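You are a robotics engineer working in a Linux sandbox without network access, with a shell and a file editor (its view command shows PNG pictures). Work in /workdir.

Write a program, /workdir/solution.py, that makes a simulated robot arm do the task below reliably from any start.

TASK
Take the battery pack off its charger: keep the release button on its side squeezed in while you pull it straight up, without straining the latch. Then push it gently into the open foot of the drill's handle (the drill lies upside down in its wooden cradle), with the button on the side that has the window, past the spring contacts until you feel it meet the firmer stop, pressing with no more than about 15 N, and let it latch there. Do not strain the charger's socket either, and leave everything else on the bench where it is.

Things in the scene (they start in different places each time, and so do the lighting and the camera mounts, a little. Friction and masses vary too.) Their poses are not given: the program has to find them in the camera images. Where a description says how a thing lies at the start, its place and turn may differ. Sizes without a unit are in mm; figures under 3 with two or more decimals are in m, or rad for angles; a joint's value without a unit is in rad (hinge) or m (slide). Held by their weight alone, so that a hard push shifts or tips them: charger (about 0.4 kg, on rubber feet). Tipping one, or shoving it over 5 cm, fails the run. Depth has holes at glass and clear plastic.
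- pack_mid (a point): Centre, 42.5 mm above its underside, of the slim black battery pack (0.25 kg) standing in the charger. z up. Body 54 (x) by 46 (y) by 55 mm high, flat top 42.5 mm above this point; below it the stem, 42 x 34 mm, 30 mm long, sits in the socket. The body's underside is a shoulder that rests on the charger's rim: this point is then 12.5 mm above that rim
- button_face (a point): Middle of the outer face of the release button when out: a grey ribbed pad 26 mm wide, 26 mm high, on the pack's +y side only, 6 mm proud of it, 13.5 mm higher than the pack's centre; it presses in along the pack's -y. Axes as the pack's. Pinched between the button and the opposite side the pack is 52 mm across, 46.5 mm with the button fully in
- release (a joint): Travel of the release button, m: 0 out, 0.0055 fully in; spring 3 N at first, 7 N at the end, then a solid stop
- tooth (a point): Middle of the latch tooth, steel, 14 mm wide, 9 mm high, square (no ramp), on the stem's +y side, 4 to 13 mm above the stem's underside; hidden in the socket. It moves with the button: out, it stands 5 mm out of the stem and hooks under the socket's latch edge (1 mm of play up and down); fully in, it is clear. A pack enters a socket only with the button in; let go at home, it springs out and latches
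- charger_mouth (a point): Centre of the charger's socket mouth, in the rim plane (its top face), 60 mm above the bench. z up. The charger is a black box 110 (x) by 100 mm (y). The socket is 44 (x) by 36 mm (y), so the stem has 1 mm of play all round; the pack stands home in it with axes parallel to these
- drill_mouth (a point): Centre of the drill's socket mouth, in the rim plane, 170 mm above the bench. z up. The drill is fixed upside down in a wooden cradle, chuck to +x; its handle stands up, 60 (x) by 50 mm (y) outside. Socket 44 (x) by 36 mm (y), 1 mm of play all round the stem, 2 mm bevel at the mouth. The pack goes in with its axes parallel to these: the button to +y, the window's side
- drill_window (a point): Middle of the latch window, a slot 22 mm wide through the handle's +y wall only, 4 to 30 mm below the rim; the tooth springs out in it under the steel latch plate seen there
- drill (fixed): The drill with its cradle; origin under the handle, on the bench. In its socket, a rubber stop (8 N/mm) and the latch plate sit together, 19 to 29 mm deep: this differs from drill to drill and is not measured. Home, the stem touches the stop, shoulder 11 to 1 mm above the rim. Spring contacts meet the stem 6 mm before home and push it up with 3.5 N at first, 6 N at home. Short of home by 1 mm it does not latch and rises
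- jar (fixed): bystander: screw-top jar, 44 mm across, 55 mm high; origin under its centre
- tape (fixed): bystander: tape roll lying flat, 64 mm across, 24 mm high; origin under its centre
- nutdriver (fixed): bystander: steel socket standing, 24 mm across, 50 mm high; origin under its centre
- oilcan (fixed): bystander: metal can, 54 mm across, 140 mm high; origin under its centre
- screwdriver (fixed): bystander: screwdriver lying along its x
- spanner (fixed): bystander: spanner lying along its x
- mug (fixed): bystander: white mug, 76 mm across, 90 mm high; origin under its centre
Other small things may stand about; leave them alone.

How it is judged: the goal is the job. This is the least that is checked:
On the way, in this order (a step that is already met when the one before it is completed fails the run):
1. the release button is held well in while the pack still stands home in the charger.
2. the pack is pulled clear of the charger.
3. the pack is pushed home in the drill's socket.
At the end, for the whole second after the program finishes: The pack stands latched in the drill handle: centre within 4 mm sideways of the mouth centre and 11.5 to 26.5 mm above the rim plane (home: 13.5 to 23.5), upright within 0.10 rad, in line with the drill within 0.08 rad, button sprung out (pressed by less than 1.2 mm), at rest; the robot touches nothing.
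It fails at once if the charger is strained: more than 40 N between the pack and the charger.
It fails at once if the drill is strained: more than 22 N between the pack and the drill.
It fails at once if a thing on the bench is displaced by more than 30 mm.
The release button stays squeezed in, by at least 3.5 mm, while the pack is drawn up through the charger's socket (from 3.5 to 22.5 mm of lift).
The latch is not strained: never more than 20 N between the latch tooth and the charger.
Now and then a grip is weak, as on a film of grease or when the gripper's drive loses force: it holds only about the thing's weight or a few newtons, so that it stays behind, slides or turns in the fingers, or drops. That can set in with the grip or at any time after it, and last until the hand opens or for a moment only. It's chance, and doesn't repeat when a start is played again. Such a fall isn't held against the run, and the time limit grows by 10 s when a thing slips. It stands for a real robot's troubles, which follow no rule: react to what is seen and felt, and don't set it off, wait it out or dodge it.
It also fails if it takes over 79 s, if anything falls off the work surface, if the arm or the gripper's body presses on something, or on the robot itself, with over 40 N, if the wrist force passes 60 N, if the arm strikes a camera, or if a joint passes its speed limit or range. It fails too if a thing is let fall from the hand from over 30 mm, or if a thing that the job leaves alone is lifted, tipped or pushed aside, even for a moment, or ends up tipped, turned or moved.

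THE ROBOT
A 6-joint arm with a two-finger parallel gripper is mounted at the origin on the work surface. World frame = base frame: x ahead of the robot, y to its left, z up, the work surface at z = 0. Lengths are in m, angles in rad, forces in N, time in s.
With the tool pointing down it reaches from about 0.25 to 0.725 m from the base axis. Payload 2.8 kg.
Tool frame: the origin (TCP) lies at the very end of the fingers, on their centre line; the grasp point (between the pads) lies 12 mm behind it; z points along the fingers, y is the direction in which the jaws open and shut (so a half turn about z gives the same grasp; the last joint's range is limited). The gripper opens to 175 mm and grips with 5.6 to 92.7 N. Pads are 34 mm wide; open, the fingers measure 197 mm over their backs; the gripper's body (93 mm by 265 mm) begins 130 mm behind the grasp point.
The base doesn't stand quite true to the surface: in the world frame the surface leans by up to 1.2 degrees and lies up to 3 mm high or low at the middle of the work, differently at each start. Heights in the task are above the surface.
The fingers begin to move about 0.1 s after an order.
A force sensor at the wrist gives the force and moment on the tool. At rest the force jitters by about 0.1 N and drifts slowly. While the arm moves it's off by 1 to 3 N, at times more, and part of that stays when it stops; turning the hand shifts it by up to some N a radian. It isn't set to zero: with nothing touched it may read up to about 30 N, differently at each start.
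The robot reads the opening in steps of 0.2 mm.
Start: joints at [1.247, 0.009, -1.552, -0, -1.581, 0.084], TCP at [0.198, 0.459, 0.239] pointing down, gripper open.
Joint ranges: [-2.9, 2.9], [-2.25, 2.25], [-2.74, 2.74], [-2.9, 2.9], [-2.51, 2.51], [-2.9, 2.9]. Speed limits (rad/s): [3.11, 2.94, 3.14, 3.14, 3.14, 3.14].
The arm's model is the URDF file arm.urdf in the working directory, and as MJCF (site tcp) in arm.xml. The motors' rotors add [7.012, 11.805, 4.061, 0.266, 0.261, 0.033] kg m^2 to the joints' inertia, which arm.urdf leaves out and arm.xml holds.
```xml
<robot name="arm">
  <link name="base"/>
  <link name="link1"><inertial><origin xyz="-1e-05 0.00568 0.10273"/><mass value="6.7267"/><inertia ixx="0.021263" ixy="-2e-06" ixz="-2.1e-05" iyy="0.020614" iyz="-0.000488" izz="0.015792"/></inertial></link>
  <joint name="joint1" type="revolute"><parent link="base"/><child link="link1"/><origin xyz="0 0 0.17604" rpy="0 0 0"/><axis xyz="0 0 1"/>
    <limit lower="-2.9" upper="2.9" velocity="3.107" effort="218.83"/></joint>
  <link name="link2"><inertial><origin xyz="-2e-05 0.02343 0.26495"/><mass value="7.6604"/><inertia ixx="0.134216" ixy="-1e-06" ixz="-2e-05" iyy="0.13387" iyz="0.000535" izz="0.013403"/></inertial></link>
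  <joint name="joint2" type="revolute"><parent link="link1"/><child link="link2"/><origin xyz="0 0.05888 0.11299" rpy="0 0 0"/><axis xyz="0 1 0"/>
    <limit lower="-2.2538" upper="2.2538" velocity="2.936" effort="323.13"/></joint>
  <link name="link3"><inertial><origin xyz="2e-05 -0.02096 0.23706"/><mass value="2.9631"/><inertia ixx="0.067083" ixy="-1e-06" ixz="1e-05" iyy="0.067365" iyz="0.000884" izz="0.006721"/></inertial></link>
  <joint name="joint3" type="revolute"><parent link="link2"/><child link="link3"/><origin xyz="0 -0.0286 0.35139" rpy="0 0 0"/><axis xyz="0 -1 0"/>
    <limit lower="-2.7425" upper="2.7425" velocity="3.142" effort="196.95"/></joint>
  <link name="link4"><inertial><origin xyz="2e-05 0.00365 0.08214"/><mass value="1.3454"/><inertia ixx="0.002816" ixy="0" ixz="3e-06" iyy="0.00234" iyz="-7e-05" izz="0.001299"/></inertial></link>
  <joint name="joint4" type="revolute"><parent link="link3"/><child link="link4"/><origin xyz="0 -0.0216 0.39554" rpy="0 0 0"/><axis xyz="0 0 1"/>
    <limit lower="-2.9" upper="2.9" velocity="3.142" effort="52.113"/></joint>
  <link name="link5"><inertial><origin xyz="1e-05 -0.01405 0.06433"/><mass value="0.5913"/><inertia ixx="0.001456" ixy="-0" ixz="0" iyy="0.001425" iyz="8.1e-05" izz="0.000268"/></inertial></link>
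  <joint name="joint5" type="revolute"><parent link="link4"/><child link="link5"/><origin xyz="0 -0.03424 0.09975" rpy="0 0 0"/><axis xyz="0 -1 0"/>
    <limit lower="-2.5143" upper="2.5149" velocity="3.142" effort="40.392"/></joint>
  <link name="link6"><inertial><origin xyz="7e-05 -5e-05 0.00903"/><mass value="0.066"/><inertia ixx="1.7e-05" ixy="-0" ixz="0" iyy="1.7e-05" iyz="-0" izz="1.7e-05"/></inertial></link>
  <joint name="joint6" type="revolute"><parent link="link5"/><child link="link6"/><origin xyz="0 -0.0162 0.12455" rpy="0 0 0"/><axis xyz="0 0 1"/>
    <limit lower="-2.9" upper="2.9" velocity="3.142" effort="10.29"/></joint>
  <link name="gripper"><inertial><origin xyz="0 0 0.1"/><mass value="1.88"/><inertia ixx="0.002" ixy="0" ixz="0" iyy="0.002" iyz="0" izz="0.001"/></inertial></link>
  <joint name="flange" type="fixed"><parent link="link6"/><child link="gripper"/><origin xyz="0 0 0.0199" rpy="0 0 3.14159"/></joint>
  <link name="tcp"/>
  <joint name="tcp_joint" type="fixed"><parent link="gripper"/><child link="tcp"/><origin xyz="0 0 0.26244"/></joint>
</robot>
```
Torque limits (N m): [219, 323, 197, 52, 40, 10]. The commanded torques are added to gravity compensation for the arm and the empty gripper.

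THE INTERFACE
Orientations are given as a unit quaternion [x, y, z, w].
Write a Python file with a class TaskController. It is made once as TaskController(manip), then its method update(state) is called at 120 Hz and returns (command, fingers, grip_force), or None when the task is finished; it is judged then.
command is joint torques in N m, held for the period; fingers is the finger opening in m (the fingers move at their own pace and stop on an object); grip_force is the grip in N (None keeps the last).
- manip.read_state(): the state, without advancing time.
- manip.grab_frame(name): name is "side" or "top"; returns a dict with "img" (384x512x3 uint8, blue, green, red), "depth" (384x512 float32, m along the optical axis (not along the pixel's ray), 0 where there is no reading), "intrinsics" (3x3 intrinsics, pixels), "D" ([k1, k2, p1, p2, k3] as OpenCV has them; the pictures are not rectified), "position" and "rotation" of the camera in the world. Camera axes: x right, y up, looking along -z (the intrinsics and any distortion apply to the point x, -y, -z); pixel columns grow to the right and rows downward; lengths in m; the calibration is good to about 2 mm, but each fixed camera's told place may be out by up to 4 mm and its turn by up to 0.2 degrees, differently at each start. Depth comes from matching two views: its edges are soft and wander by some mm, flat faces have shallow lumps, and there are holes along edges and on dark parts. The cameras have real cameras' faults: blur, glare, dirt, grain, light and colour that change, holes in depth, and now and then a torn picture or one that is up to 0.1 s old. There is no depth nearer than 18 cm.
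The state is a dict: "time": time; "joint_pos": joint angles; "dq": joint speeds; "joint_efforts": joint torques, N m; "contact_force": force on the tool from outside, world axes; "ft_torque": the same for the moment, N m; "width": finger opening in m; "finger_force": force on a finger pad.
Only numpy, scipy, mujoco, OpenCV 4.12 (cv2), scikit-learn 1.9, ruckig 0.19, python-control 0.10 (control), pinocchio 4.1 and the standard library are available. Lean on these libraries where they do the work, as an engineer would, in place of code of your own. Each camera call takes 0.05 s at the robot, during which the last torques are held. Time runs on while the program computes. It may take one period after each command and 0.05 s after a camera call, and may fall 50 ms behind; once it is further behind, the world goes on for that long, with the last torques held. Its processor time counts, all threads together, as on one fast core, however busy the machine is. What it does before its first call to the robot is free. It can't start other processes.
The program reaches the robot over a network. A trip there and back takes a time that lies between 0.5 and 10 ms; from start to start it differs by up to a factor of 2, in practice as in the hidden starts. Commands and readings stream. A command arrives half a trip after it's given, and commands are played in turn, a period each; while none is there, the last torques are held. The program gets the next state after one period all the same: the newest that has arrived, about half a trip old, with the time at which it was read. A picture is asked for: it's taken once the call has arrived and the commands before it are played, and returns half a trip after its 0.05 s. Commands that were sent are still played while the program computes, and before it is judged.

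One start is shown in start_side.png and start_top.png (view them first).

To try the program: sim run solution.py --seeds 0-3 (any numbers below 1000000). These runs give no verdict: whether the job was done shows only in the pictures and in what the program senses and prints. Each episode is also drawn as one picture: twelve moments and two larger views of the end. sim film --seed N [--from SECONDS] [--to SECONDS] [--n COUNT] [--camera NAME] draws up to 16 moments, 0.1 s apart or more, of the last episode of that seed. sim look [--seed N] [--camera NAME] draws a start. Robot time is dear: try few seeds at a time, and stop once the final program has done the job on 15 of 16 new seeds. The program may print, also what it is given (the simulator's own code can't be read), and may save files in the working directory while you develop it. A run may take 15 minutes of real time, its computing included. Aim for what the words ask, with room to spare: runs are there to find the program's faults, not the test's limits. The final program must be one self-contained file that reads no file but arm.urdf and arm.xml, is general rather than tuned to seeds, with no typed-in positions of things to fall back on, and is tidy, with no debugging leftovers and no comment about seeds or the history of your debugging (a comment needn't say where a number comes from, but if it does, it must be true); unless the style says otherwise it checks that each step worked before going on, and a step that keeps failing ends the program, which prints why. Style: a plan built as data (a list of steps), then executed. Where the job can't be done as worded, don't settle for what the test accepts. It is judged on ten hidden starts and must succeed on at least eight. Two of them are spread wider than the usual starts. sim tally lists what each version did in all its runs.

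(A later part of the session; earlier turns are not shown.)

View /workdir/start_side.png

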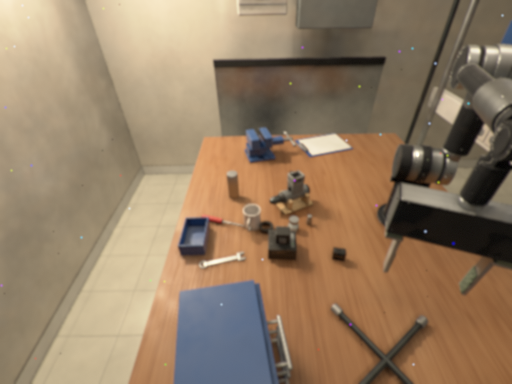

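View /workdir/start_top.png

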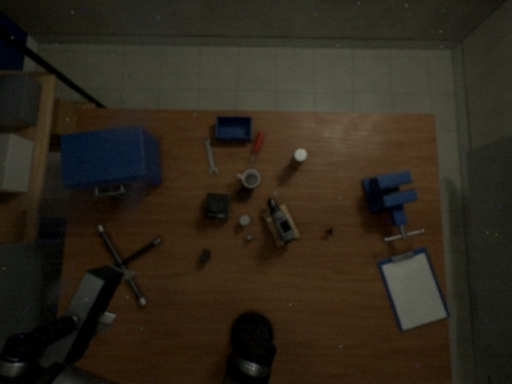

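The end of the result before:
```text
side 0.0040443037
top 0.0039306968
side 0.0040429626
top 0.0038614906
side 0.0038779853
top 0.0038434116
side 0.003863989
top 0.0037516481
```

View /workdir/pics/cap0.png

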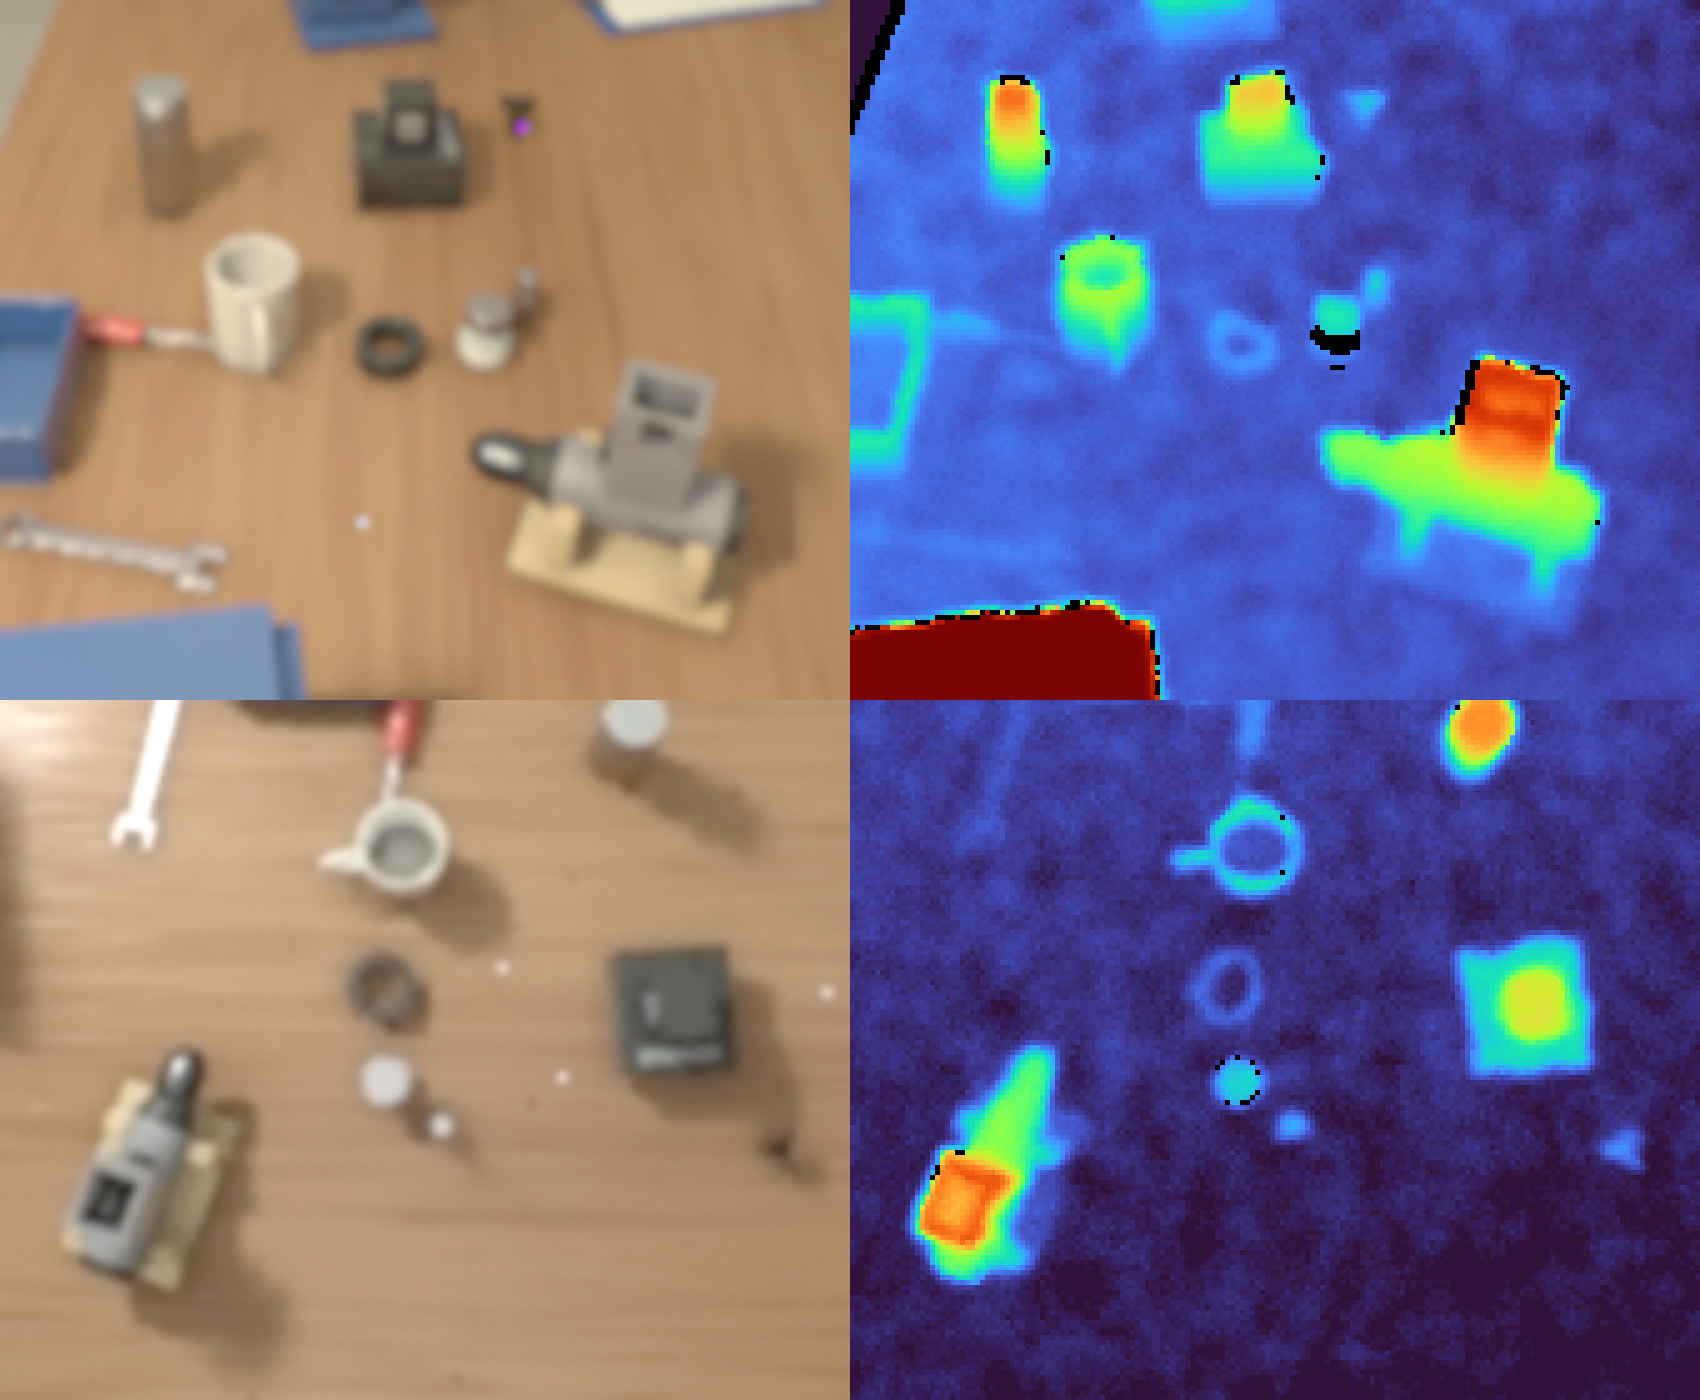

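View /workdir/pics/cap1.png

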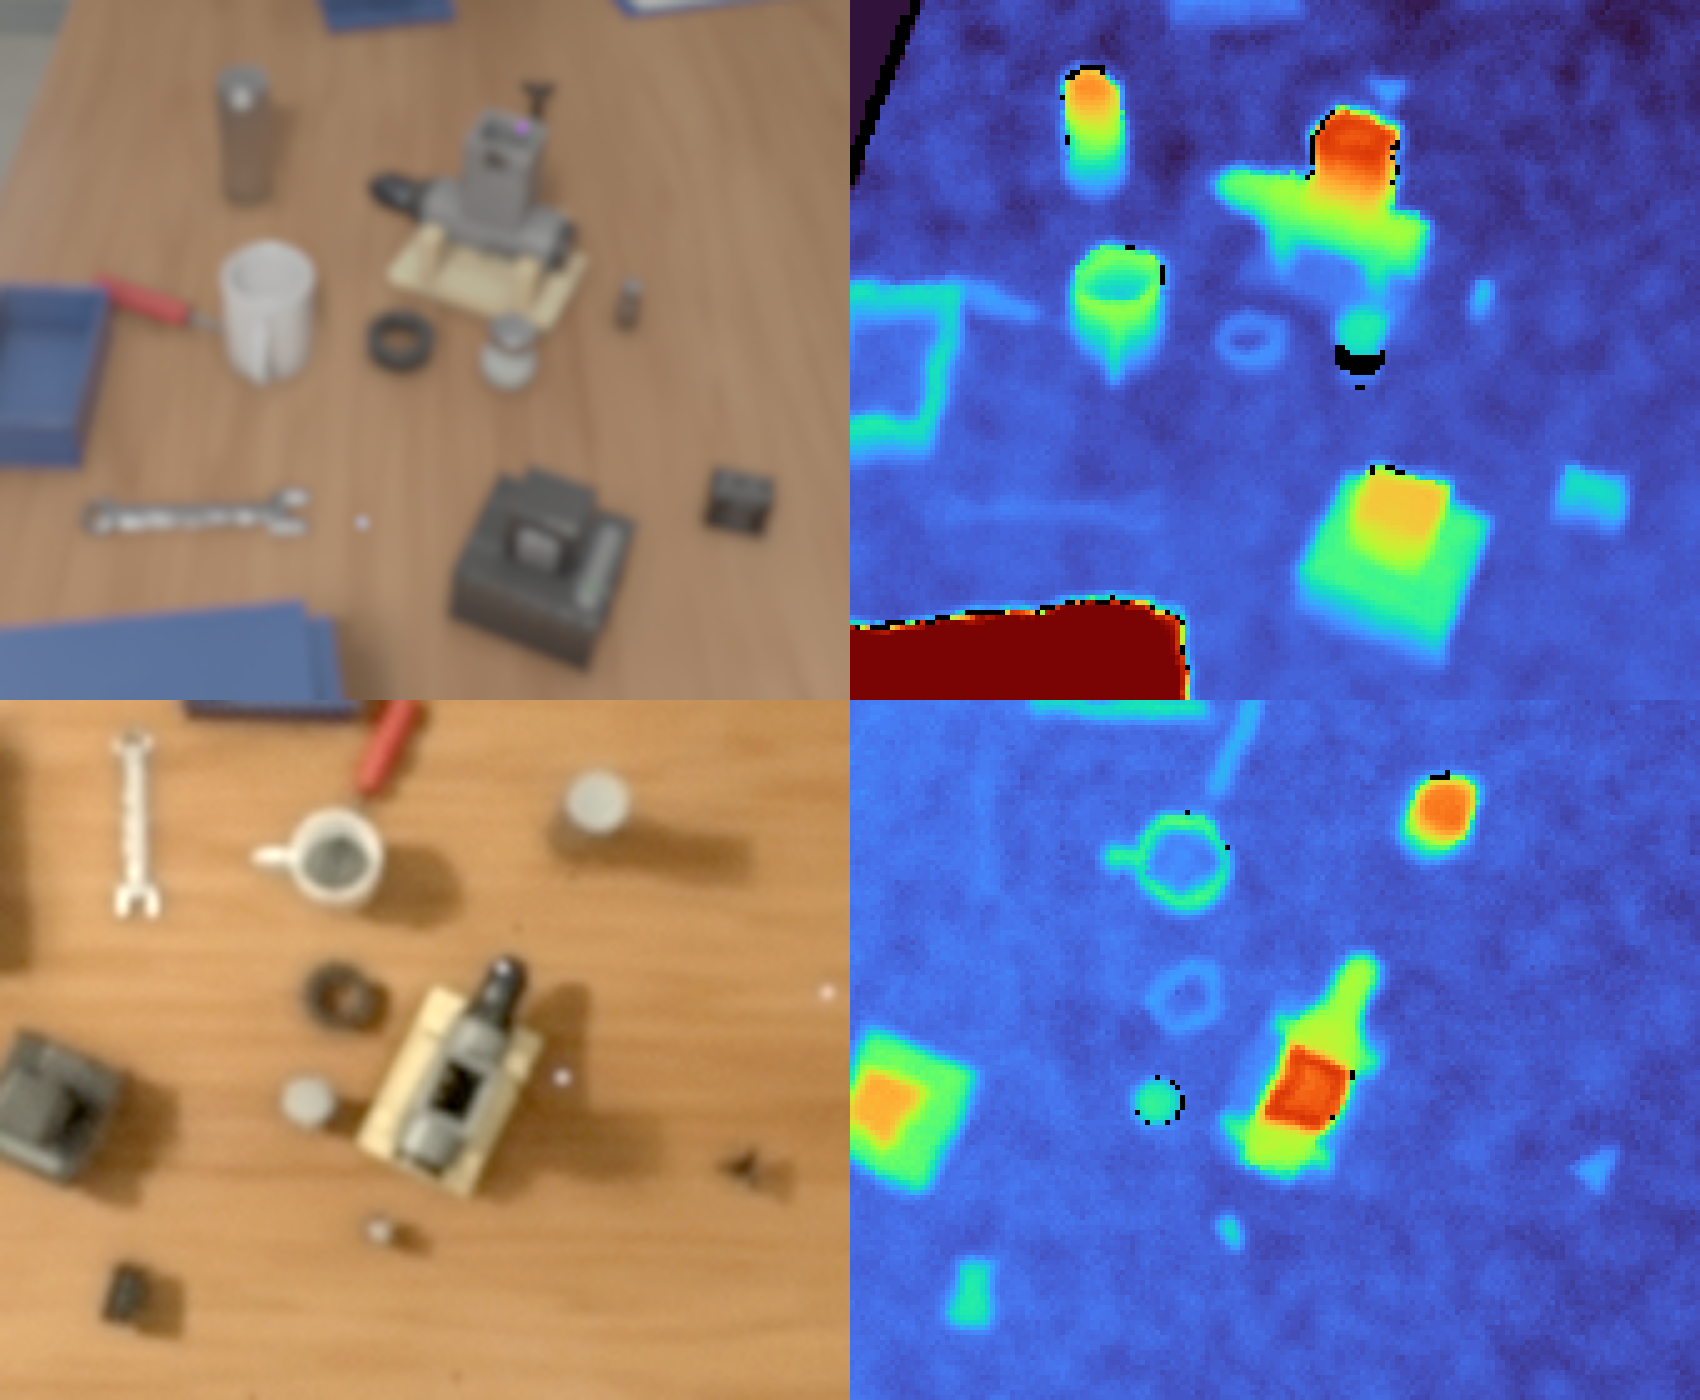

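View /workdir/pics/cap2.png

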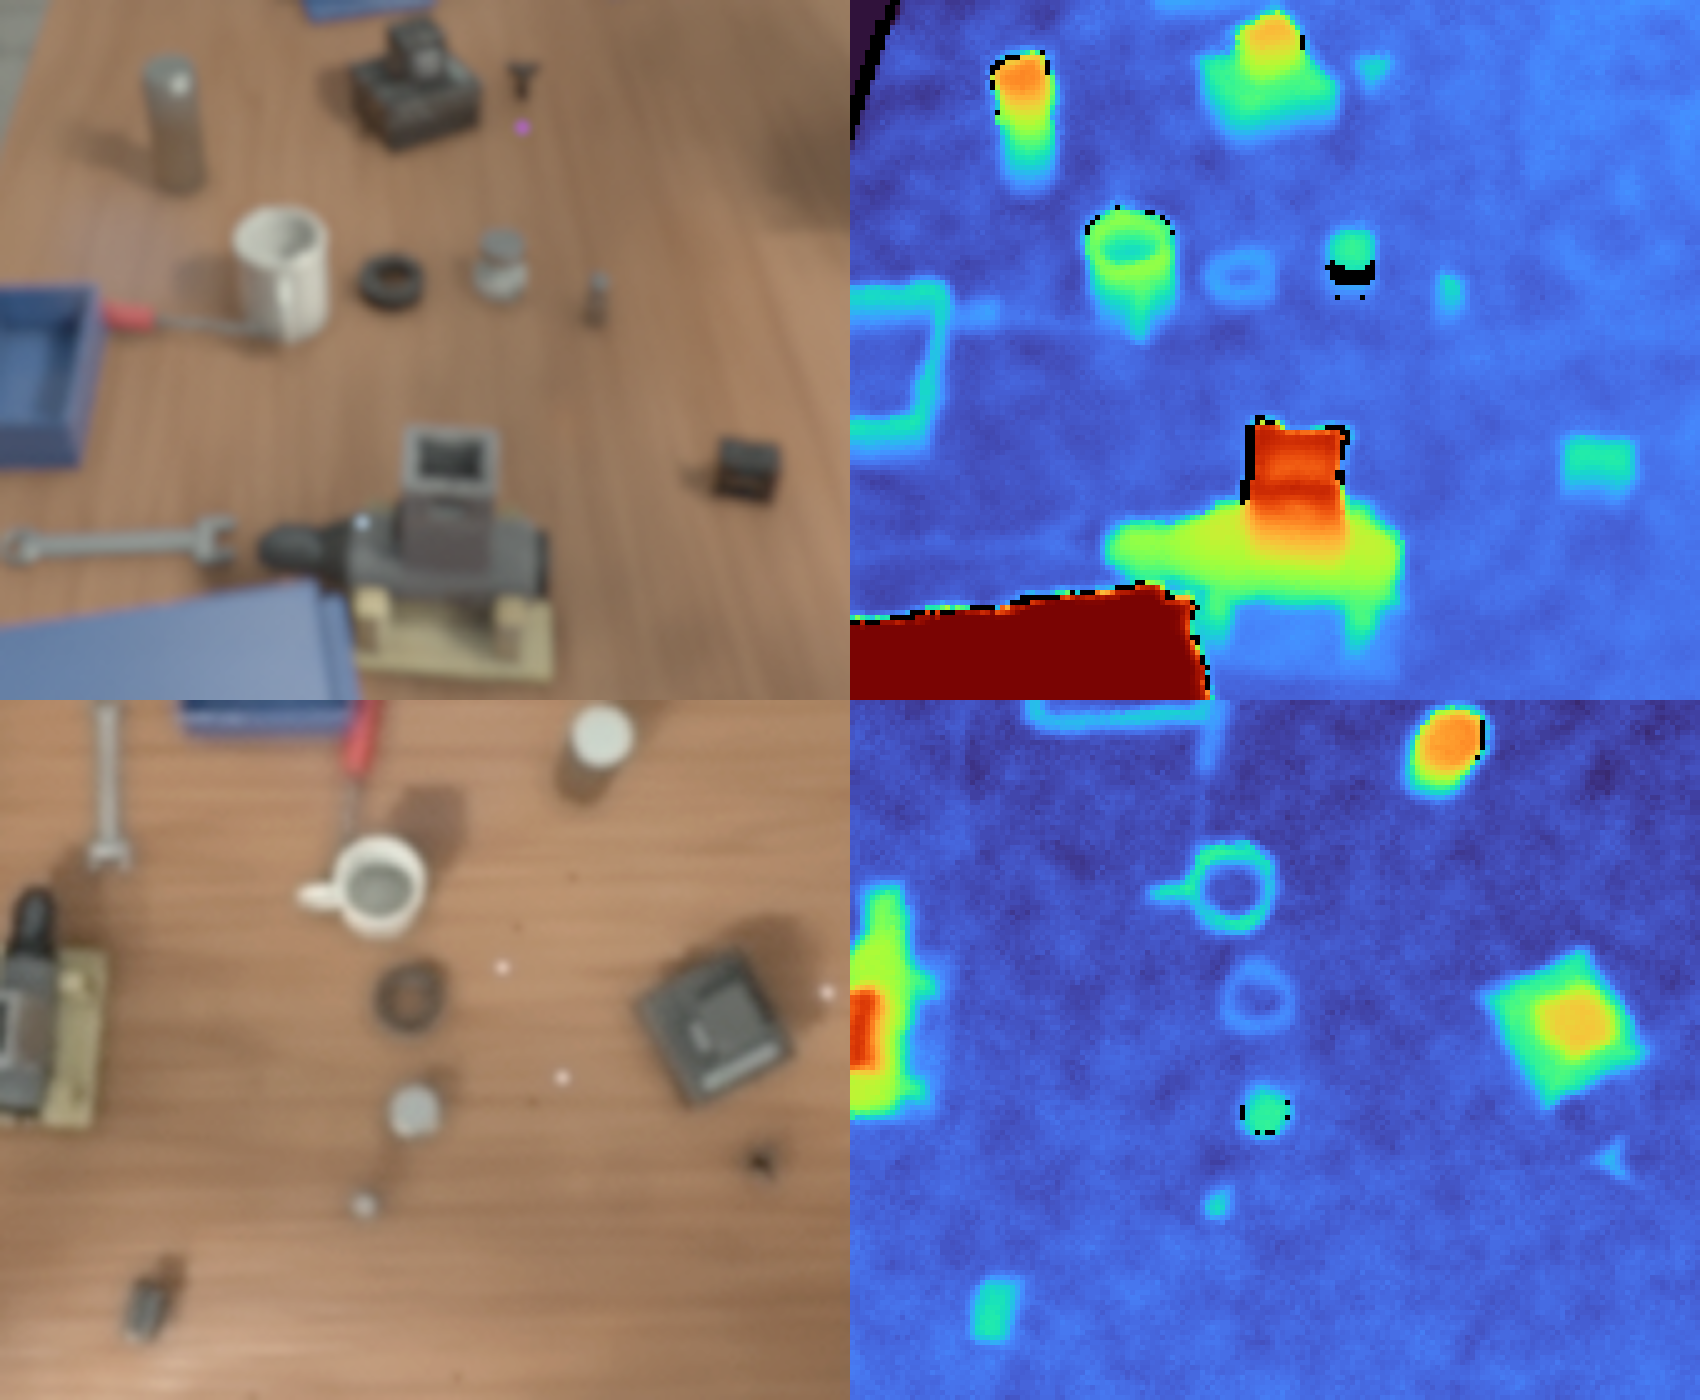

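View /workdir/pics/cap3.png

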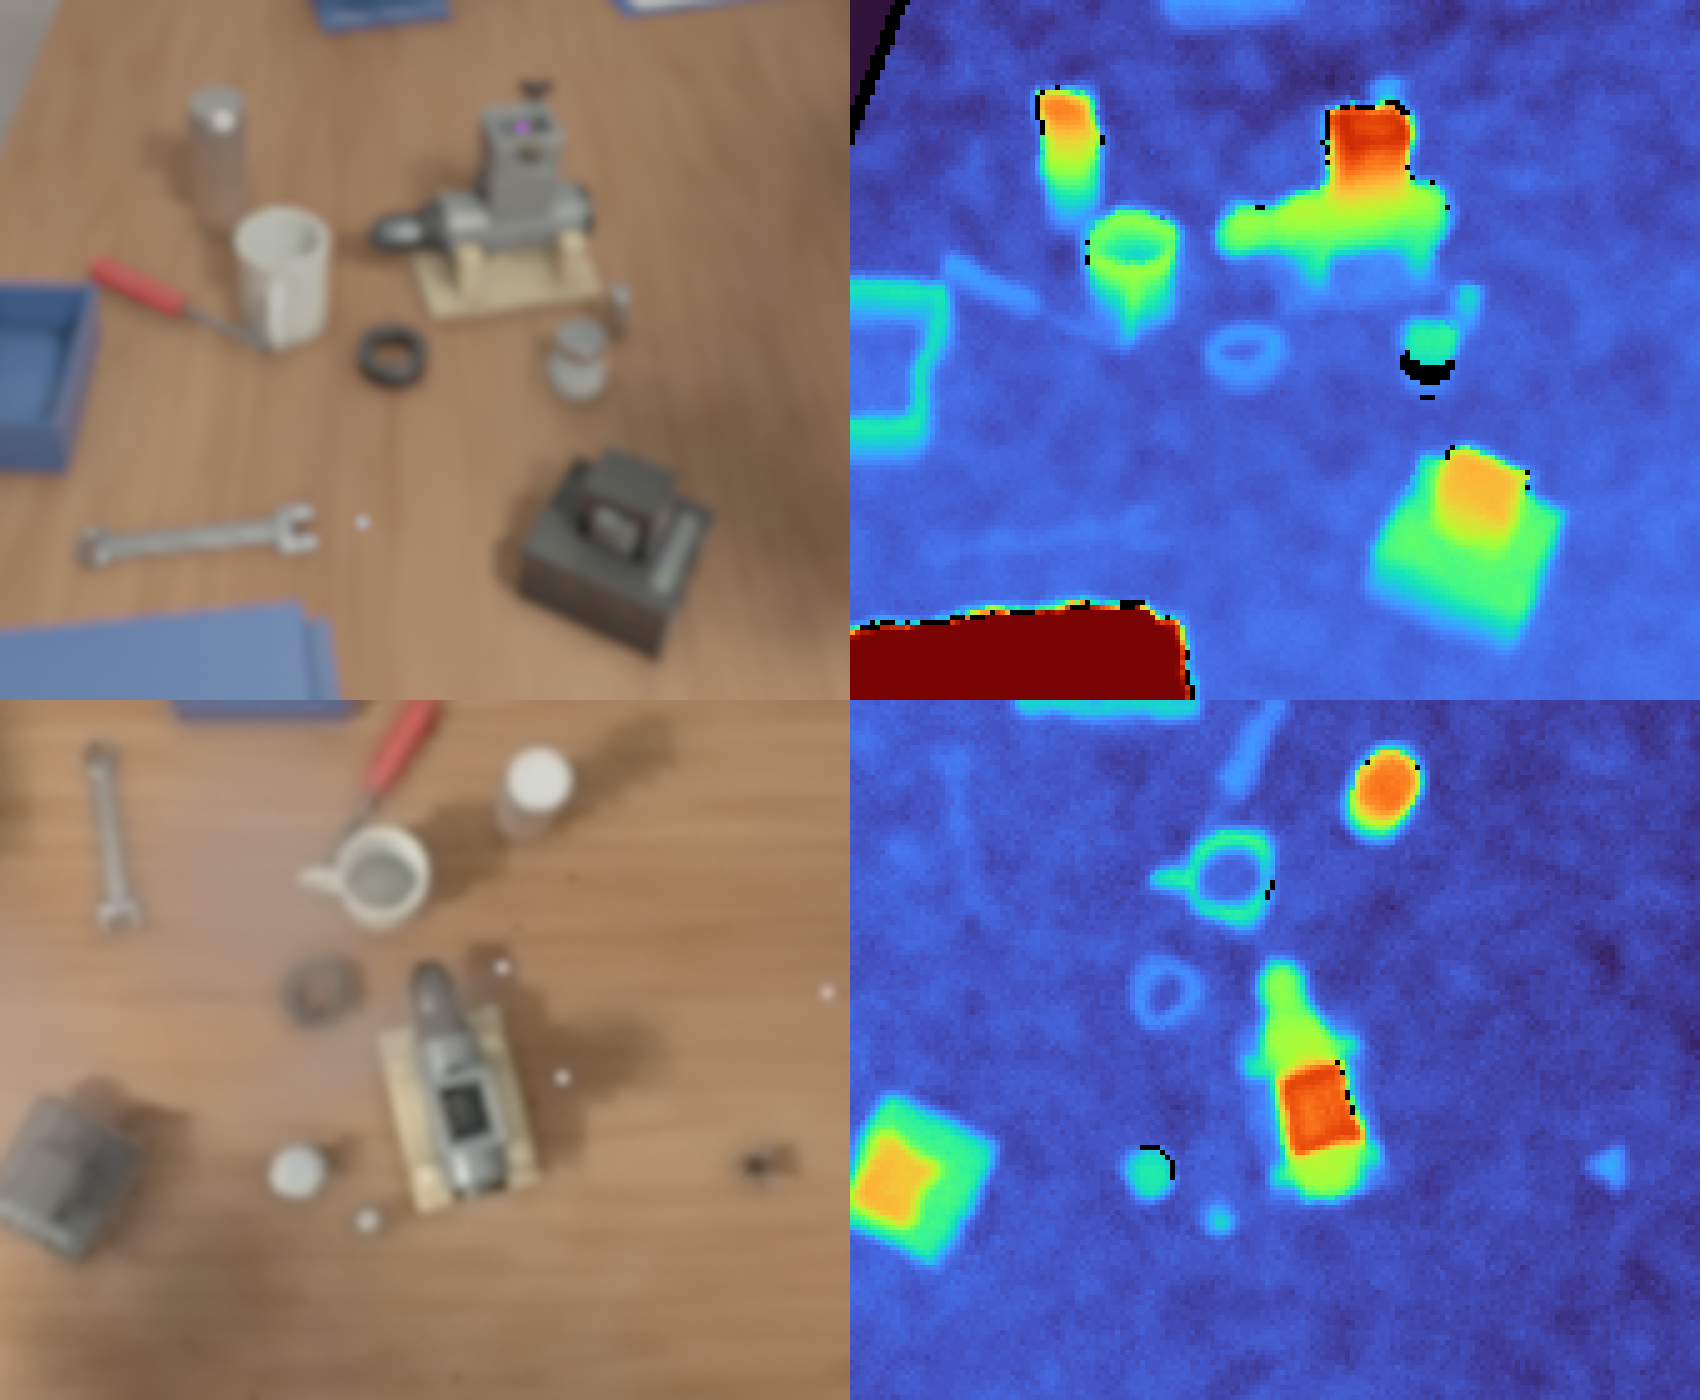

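```bash
cd /workdir; cat > dev/v3.py <<'E'
import pickle,glob,numpy as np,cv2,warnings,sys
warnings.simplefilter('ignore')
import matplotlib; matplotlib.use('Agg'); import matplotlib.pyplot as plt
from scipy.spatial.transform import Rotation as R
np.set_printoptions(precision=4,suppress=True)
def cloud(f,d):
    K=f['intrinsics'];v,u=np.mgrid[:384,:512]
    n=cv2.undistortPoints(np.stack([u,v],-1).reshape(-1,1,2).astype(np.float64),K,np.array(f['D'])).reshape(384,512,2)
    P=np.stack([n[...,0]*d,-n[...,1]*d,-d],-1)
    return P@R.from_quat(f['rotation']).as_matrix().T+f['position']
fig,ax=plt.subplots(4,4,figsize=(20,16))
for i,p in enumerate(sorted(glob.glob('data/cap*'))):
    fr,log=pickle.load(open(p,'rb'))
    for j,n in enumerate(['side','top']):
        F=[f for f in fr if f['name']==n]
        f=F[0]
        D=np.array([f['depth'] for f in F]);D[D==0]=np.nan
        P=cloud(f,np.nanmedian(D,0)).reshape(-1,3)
        P=P[(P[:,0]>.1)&(P[:,0]<.9)&(abs(P[:,1])<.6)&(P[:,2]>-.05)&(P[:,2]<.3)]
        A=np.c_[P[:,0]-.5,P[:,1],np.ones(len(P))];m=abs(P[:,2])<.03
        for t in(.02,.01,.006,.005):
            c=np.linalg.lstsq(A[m],P[m,2],rcond=None)[0];m=abs(A@c-P[:,2])<t
        print(i,n,np.degrees(c[:2]),c[2],[round(float(np.nanmedian(d[170:260,200:330])),4) for d in D[:6]])
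        h=P[:,2]-A@c
        s=ax[i,2*j].scatter(P[:,1],P[:,0],c=h,s=4,vmin=-.006,vmax=.006,cmap='coolwarm')
        s=ax[i,2*j+1].scatter(P[:,1],P[:,0],c=h,s=4,vmin=0,vmax=.25,cmap='turbo')
plt.tight_layout();plt.savefig('pics/a.png',dpi=80)
E
python dev/v3.py; sim look --seed 5 --camera side; sim look --seed 5 --camera wrist
```

View /workdir/pics/a.png

```text
0 side [1.1935 0.1611] -0.0006949963489389175 [1.2218, 1.2273, 1.2263, 1.2223, 1.2232, 1.2209]
0 top [1.1218 0.2199] -0.01360556517325048 [1.2761, 1.277, 1.2762, 1.2764, 1.2762, 1.2766]
1 side [0.359  0.8138] -0.0023211402153309668 [1.2097, 1.2081, 1.2094, 1.2088, 1.2084, 1.2085]
1 top [0.3085 0.7865] 0.0040612037805451955 [1.2676, 1.2669, 1.2667, 1.267, 1.2673, 1.2671]
2 side [-0.9826 -0.1206] 0.006073068330286147 [1.195, 1.1956, 1.1942, 1.1962, 1.1965, 1.1959]
2 top [-1.0609  0.0956] 0.0018413811545685836 [1.2658, 1.266, 1.2665, 1.2654, 1.266, 1.2664]
3 side [-0.1498  0.7316] 0.0021927853659613607 [1.1746, 1.1752, 1.1738, 1.1746, 1.1736, 1.1748]
3 top [-0.0163  0.7001] -0.0014167078557228733 [1.248, 1.2487, 1.2479, 1.2487, 1.2482, 1.2474]
picture: /workdir/pics/look_1.png
refused: cameras: side, top
```

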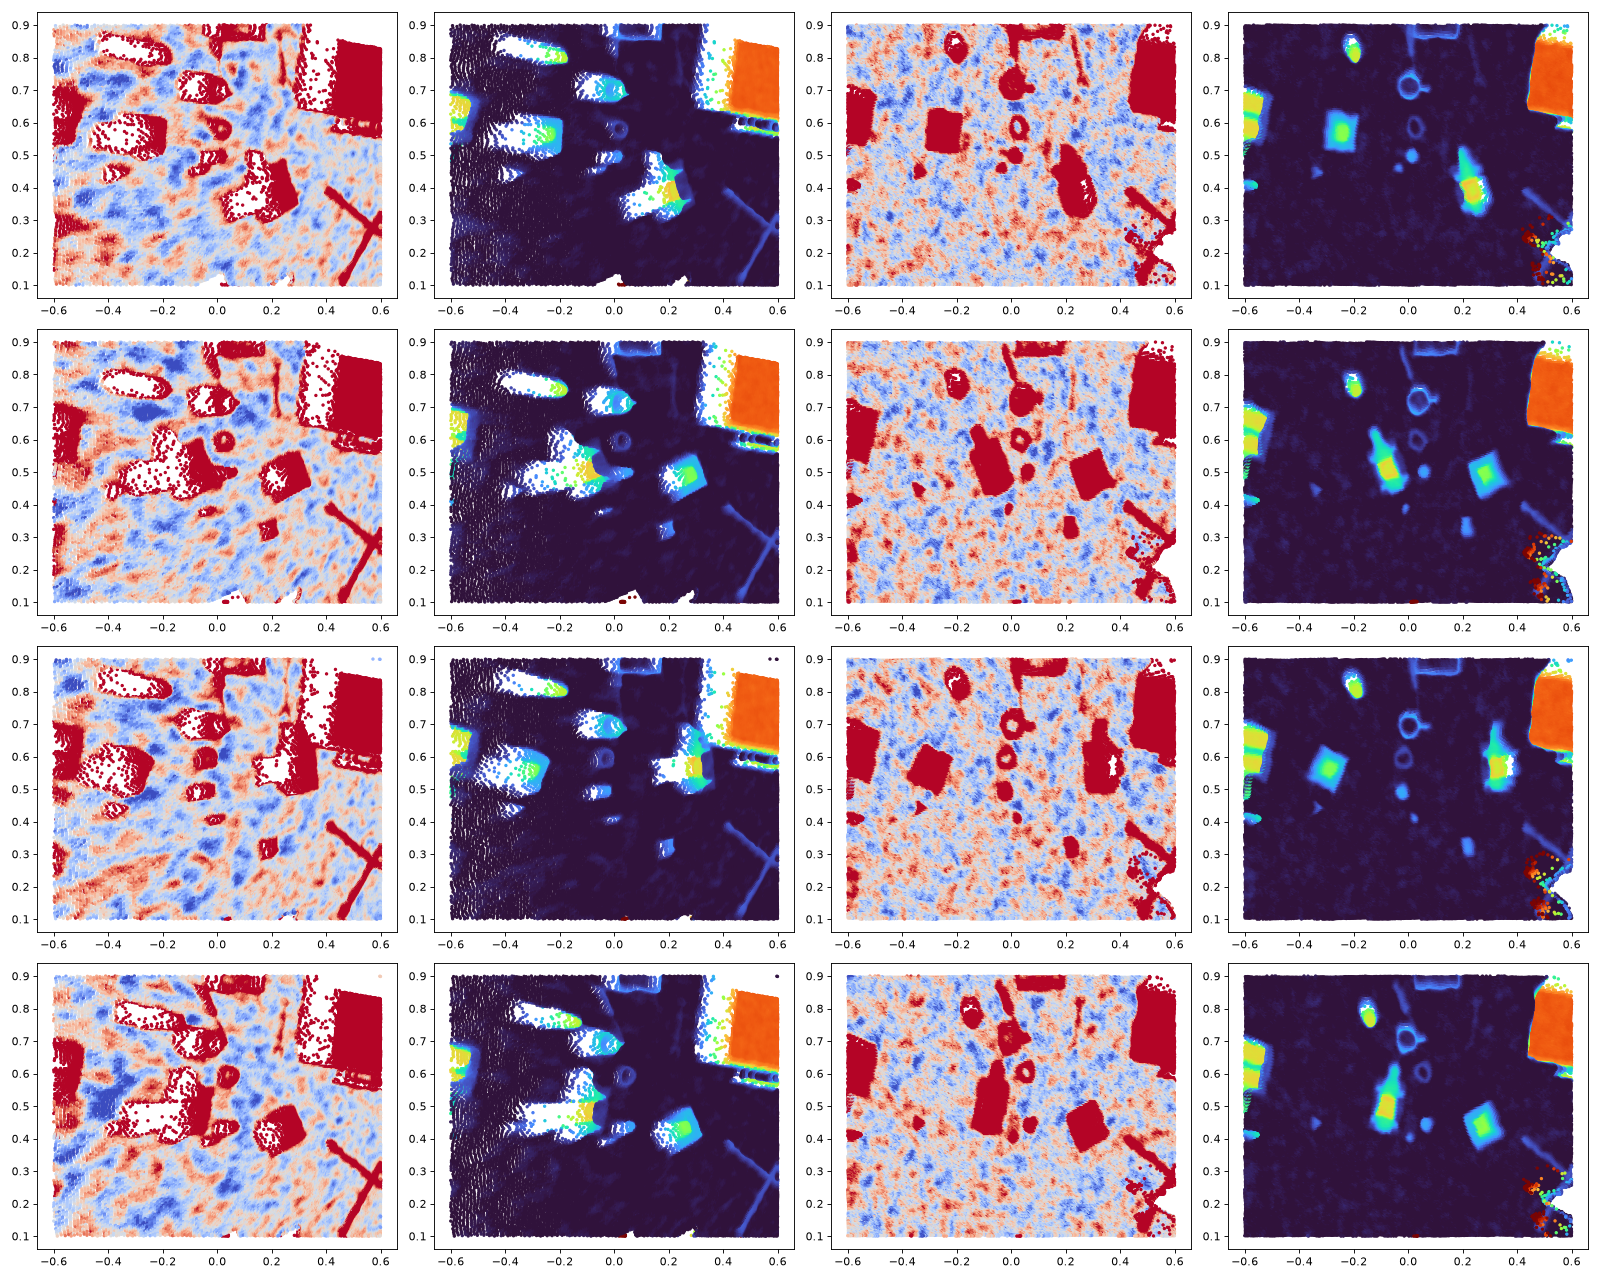

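```bash
cd /workdir; cat > dev/vis.py <<'E'
import warnings
import cv2
import numpy as np
from scipy.optimize import least_squares
from scipy.spatial.transform import Rotation

cv2.setNumThreads(1)

def rot_z(a):
    c, s = np.cos(a), np.sin(a)
    return np.array([[c, -s, 0], [s, c, 0], [0, 0, 1.0]])

WORK = np.array([[0.12, -0.60], [0.84, 0.60]])
MIDDLE = np.array([0.5, 0.0, 0.0])
CELL = 0.004

class View:
    """One camera's picture and depth, each the median of several frames."""
    def __init__(self, frames):
        first = frames[0]
        self.K = np.asarray(first["intrinsics"], float)
        self.D = np.asarray(first["D"], float)
        self.origin = np.asarray(first["position"], float)
        self.axes = Rotation.from_quat(first["rotation"]).as_matrix() * [1, -1, -1]
        self.image = np.median([f["img"] for f in frames], axis=0).astype(np.float32)
        depths = np.sort([f["depth"] for f in frames], axis=0)
        missing = (depths == 0).sum(axis=0)
        middle = np.minimum((missing + len(frames)) // 2, len(frames) - 1)
        depth = np.take_along_axis(depths, middle[None], 0)[0]
        rows, cols = np.nonzero(depth)
        pixels = np.c_[cols, rows].astype(np.float32)[:, None]
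        rays = cv2.undistortPoints(pixels, self.K, self.D)[:, 0]
        points = (np.c_[rays, np.ones(len(rays))] * depth[rows, cols, None]) @ self.axes.T + self.origin
        inside = np.all((points[:, :2] > WORK[0]) & (points[:, :2] < WORK[1]), axis=1)
        points = points[inside & (points[:, 2] > -0.06) & (points[:, 2] < 0.3)]
        design = np.c_[points[:, :2] - MIDDLE[:2], np.ones(len(points))]
        flat = np.abs(points[:, 2]) < 0.04
        for band in (0.02, 0.01, 0.006, 0.006):
            plane = np.linalg.lstsq(design[flat], points[flat, 2], rcond=None)[0]
            flat = np.abs(design @ plane - points[:, 2]) < band
        self.slope = plane[:2]
        # Depth has a scale error; take it out so that the bench passes through the middle of the work.
        self.points = self.origin + (points - self.origin) * self.origin[2] / (self.origin[2] - plane[2])

    def project(self, points):
        local = (points - self.origin) @ self.axes
        return cv2.projectPoints(local, np.zeros(3), np.zeros(3), self.K, self.D)[0][:, 0]

class Bench:
    def __init__(self, slope):
        normal = np.append(-slope, 1.0)
        self.up = normal / np.linalg.norm(normal)
        self.R = Rotation.align_vectors([self.up], [[0, 0, 1.0]])[0].as_matrix()
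    def to_world(self, p):
        return (p - MIDDLE) @ self.R.T + MIDDLE
    def from_world(self, p):
        return (p - MIDDLE) @ self.R + MIDDLE

def height_map(view, bench):
    points = bench.from_world(view.points)
    shape = np.round((WORK[1] - WORK[0]) / CELL).astype(int)
    cells = np.clip(((points[:, :2] - WORK[0]) / CELL).astype(int), 0, shape - 1)
    heights = np.full(shape, -1, np.float32)
    np.maximum.at(heights, tuple(cells.T), points[:, 2])
    return np.maximum(np.where(heights < -0.5, cv2.dilate(heights, np.ones((3, 3))), heights), 0)

def search(heights, boxes, margin=0.012):
    n=38
    grid = np.stack(np.meshgrid(*[np.arange(-n, n + 1) * CELL] * 2, indexing="ij"), -1)
    best = (np.inf, None)
    for yaw in np.arange(-np.pi, np.pi, np.pi / 18):
        local = grid @ rot_z(yaw)[:2, :2]
        template = np.zeros(grid.shape[:2], np.float32)
        mask = np.zeros_like(template)
        for lo, hi in boxes:
            out = np.maximum(lo[:2] - local, local - hi[:2]).max(axis=-1)
            template[out < 0] = np.maximum(template[out < 0], hi[2])
            mask[out < margin] = 1
        template = cv2.GaussianBlur(template, (0, 0), 1.0)
        padded = cv2.copyMakeBorder(heights, n, n, n, n, cv2.BORDER_CONSTANT, value=0)
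        cost = cv2.matchTemplate(padded, template, cv2.TM_SQDIFF, mask=mask) / mask.sum()
        cell = np.unravel_index(cost.argmin(), cost.shape)
        if cost[cell] < best[0]:
            best = (cost[cell], np.append(WORK[0] + (np.array(cell) + 0.5) * CELL, yaw))
    return best[1], np.sqrt(max(best[0],0))
def box(x0,x1,y0,y1,z0,z1): return np.array([x0,y0,z0])/1000,np.array([x1,y1,z1])/1000
CH=[box(-55,55,-50,50,0,60),box(-27,27,-23,23,60,115)]
DR=[box(-75,75,-50,50,0,12),box(-60,70,-27,27,30,88),box(70,130,-16,16,40,76),box(-30,30,-25,25,88,170)]
E
cat > dev/v4.py <<'E'
import pickle,glob,time
from vis import *
import matplotlib; matplotlib.use('Agg'); import matplotlib.pyplot as plt
fig,ax=plt.subplots(4,5,figsize=(22,15))
for i,p in enumerate(sorted(glob.glob('data/cap*'))):
    fr,log=pickle.load(open(p,'rb'))
    t=time.time()
    V={n:View([f for f in fr if f['name']==n][:7]) for n in('side','top')}
    b=Bench((V['side'].slope+V['top'].slope)/2); H=height_map(V['top'],b);t1=time.time()
    c=search(H,CH);d=search(H,DR);print(c,d,t1-t,time.time()-t1, H[130:170,270:290].mean())
    g=np.stack(np.meshgrid(np.arange(-100,150),np.arange(-80,80)),-1).reshape(-1,2)/1000
    for k,(pose,z) in enumerate([(d[0],.012),(d[0],.06),(c[0],.06)]):
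        W=b.to_world(np.c_[g,np.full(len(g),z)]@rot_z(pose[2]).T+[*pose[:2],0])
        uv=V['top'].project(W).reshape(160,250,2).astype(np.float32)
        im=cv2.remap(V['top'].image,uv,None,cv2.INTER_CUBIC)
        ax[i,k].imshow(np.clip(im[...,::-1]/im.max(),0,1)**.7,origin='lower',extent=(-100,150,-80,80))
    for n,col in (('top','r'),('side','b')):
        P=(b.from_world(V[n].points)-[*d[0][:2],0])@rot_z(d[0][2])*1000
        P=P[(abs(P[:,0]-20)<130)&(abs(P[:,1])<70)]
        ax[i,3].plot(P[:,0],P[:,2],col+'.',ms=2);ax[i,4].plot(P[:,1],P[:,2],col+'.',ms=2)
    ax[i,3].grid();ax[i,4].grid()
plt.tight_layout();plt.savefig('pics/a.png',dpi=85)
E
OMP_NUM_THREADS=1 python dev/v4.py
```

View /workdir/pics/a.png

View /workdir/pics/look_1.png

```text
(array([ 0.566     , -0.242     , -2.96705973]), np.float32(0.014152064)) (array([ 0.394     ,  0.23      , -0.34906585]), np.float32(0.031774912)) 0.16315293312072754 0.35102248191833496 0.20024107
(array([ 0.49      ,  0.282     , -0.34906585]), np.float32(0.014992016)) (array([ 0.506     , -0.074     , -0.34906585]), np.float32(0.028726554)) 0.13370347023010254 0.34719252586364746 0.20025218
(array([ 0.558     , -0.294     , -2.61799388]), np.float32(0.01336608)) (array([ 0.562     , -0.29      , -1.91986218]), np.float32(0.034941383)) 0.13471627235412598 0.3459136486053467 0.20111685
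(array([ 0.438     ,  0.27      , -0.52359878]), np.float32(0.016595665)) (array([ 0.494     , -0.078     ,  0.17453293]), np.float32(0.027909923)) 0.13975238800048828 0.35276055335998535 0.19985592
```

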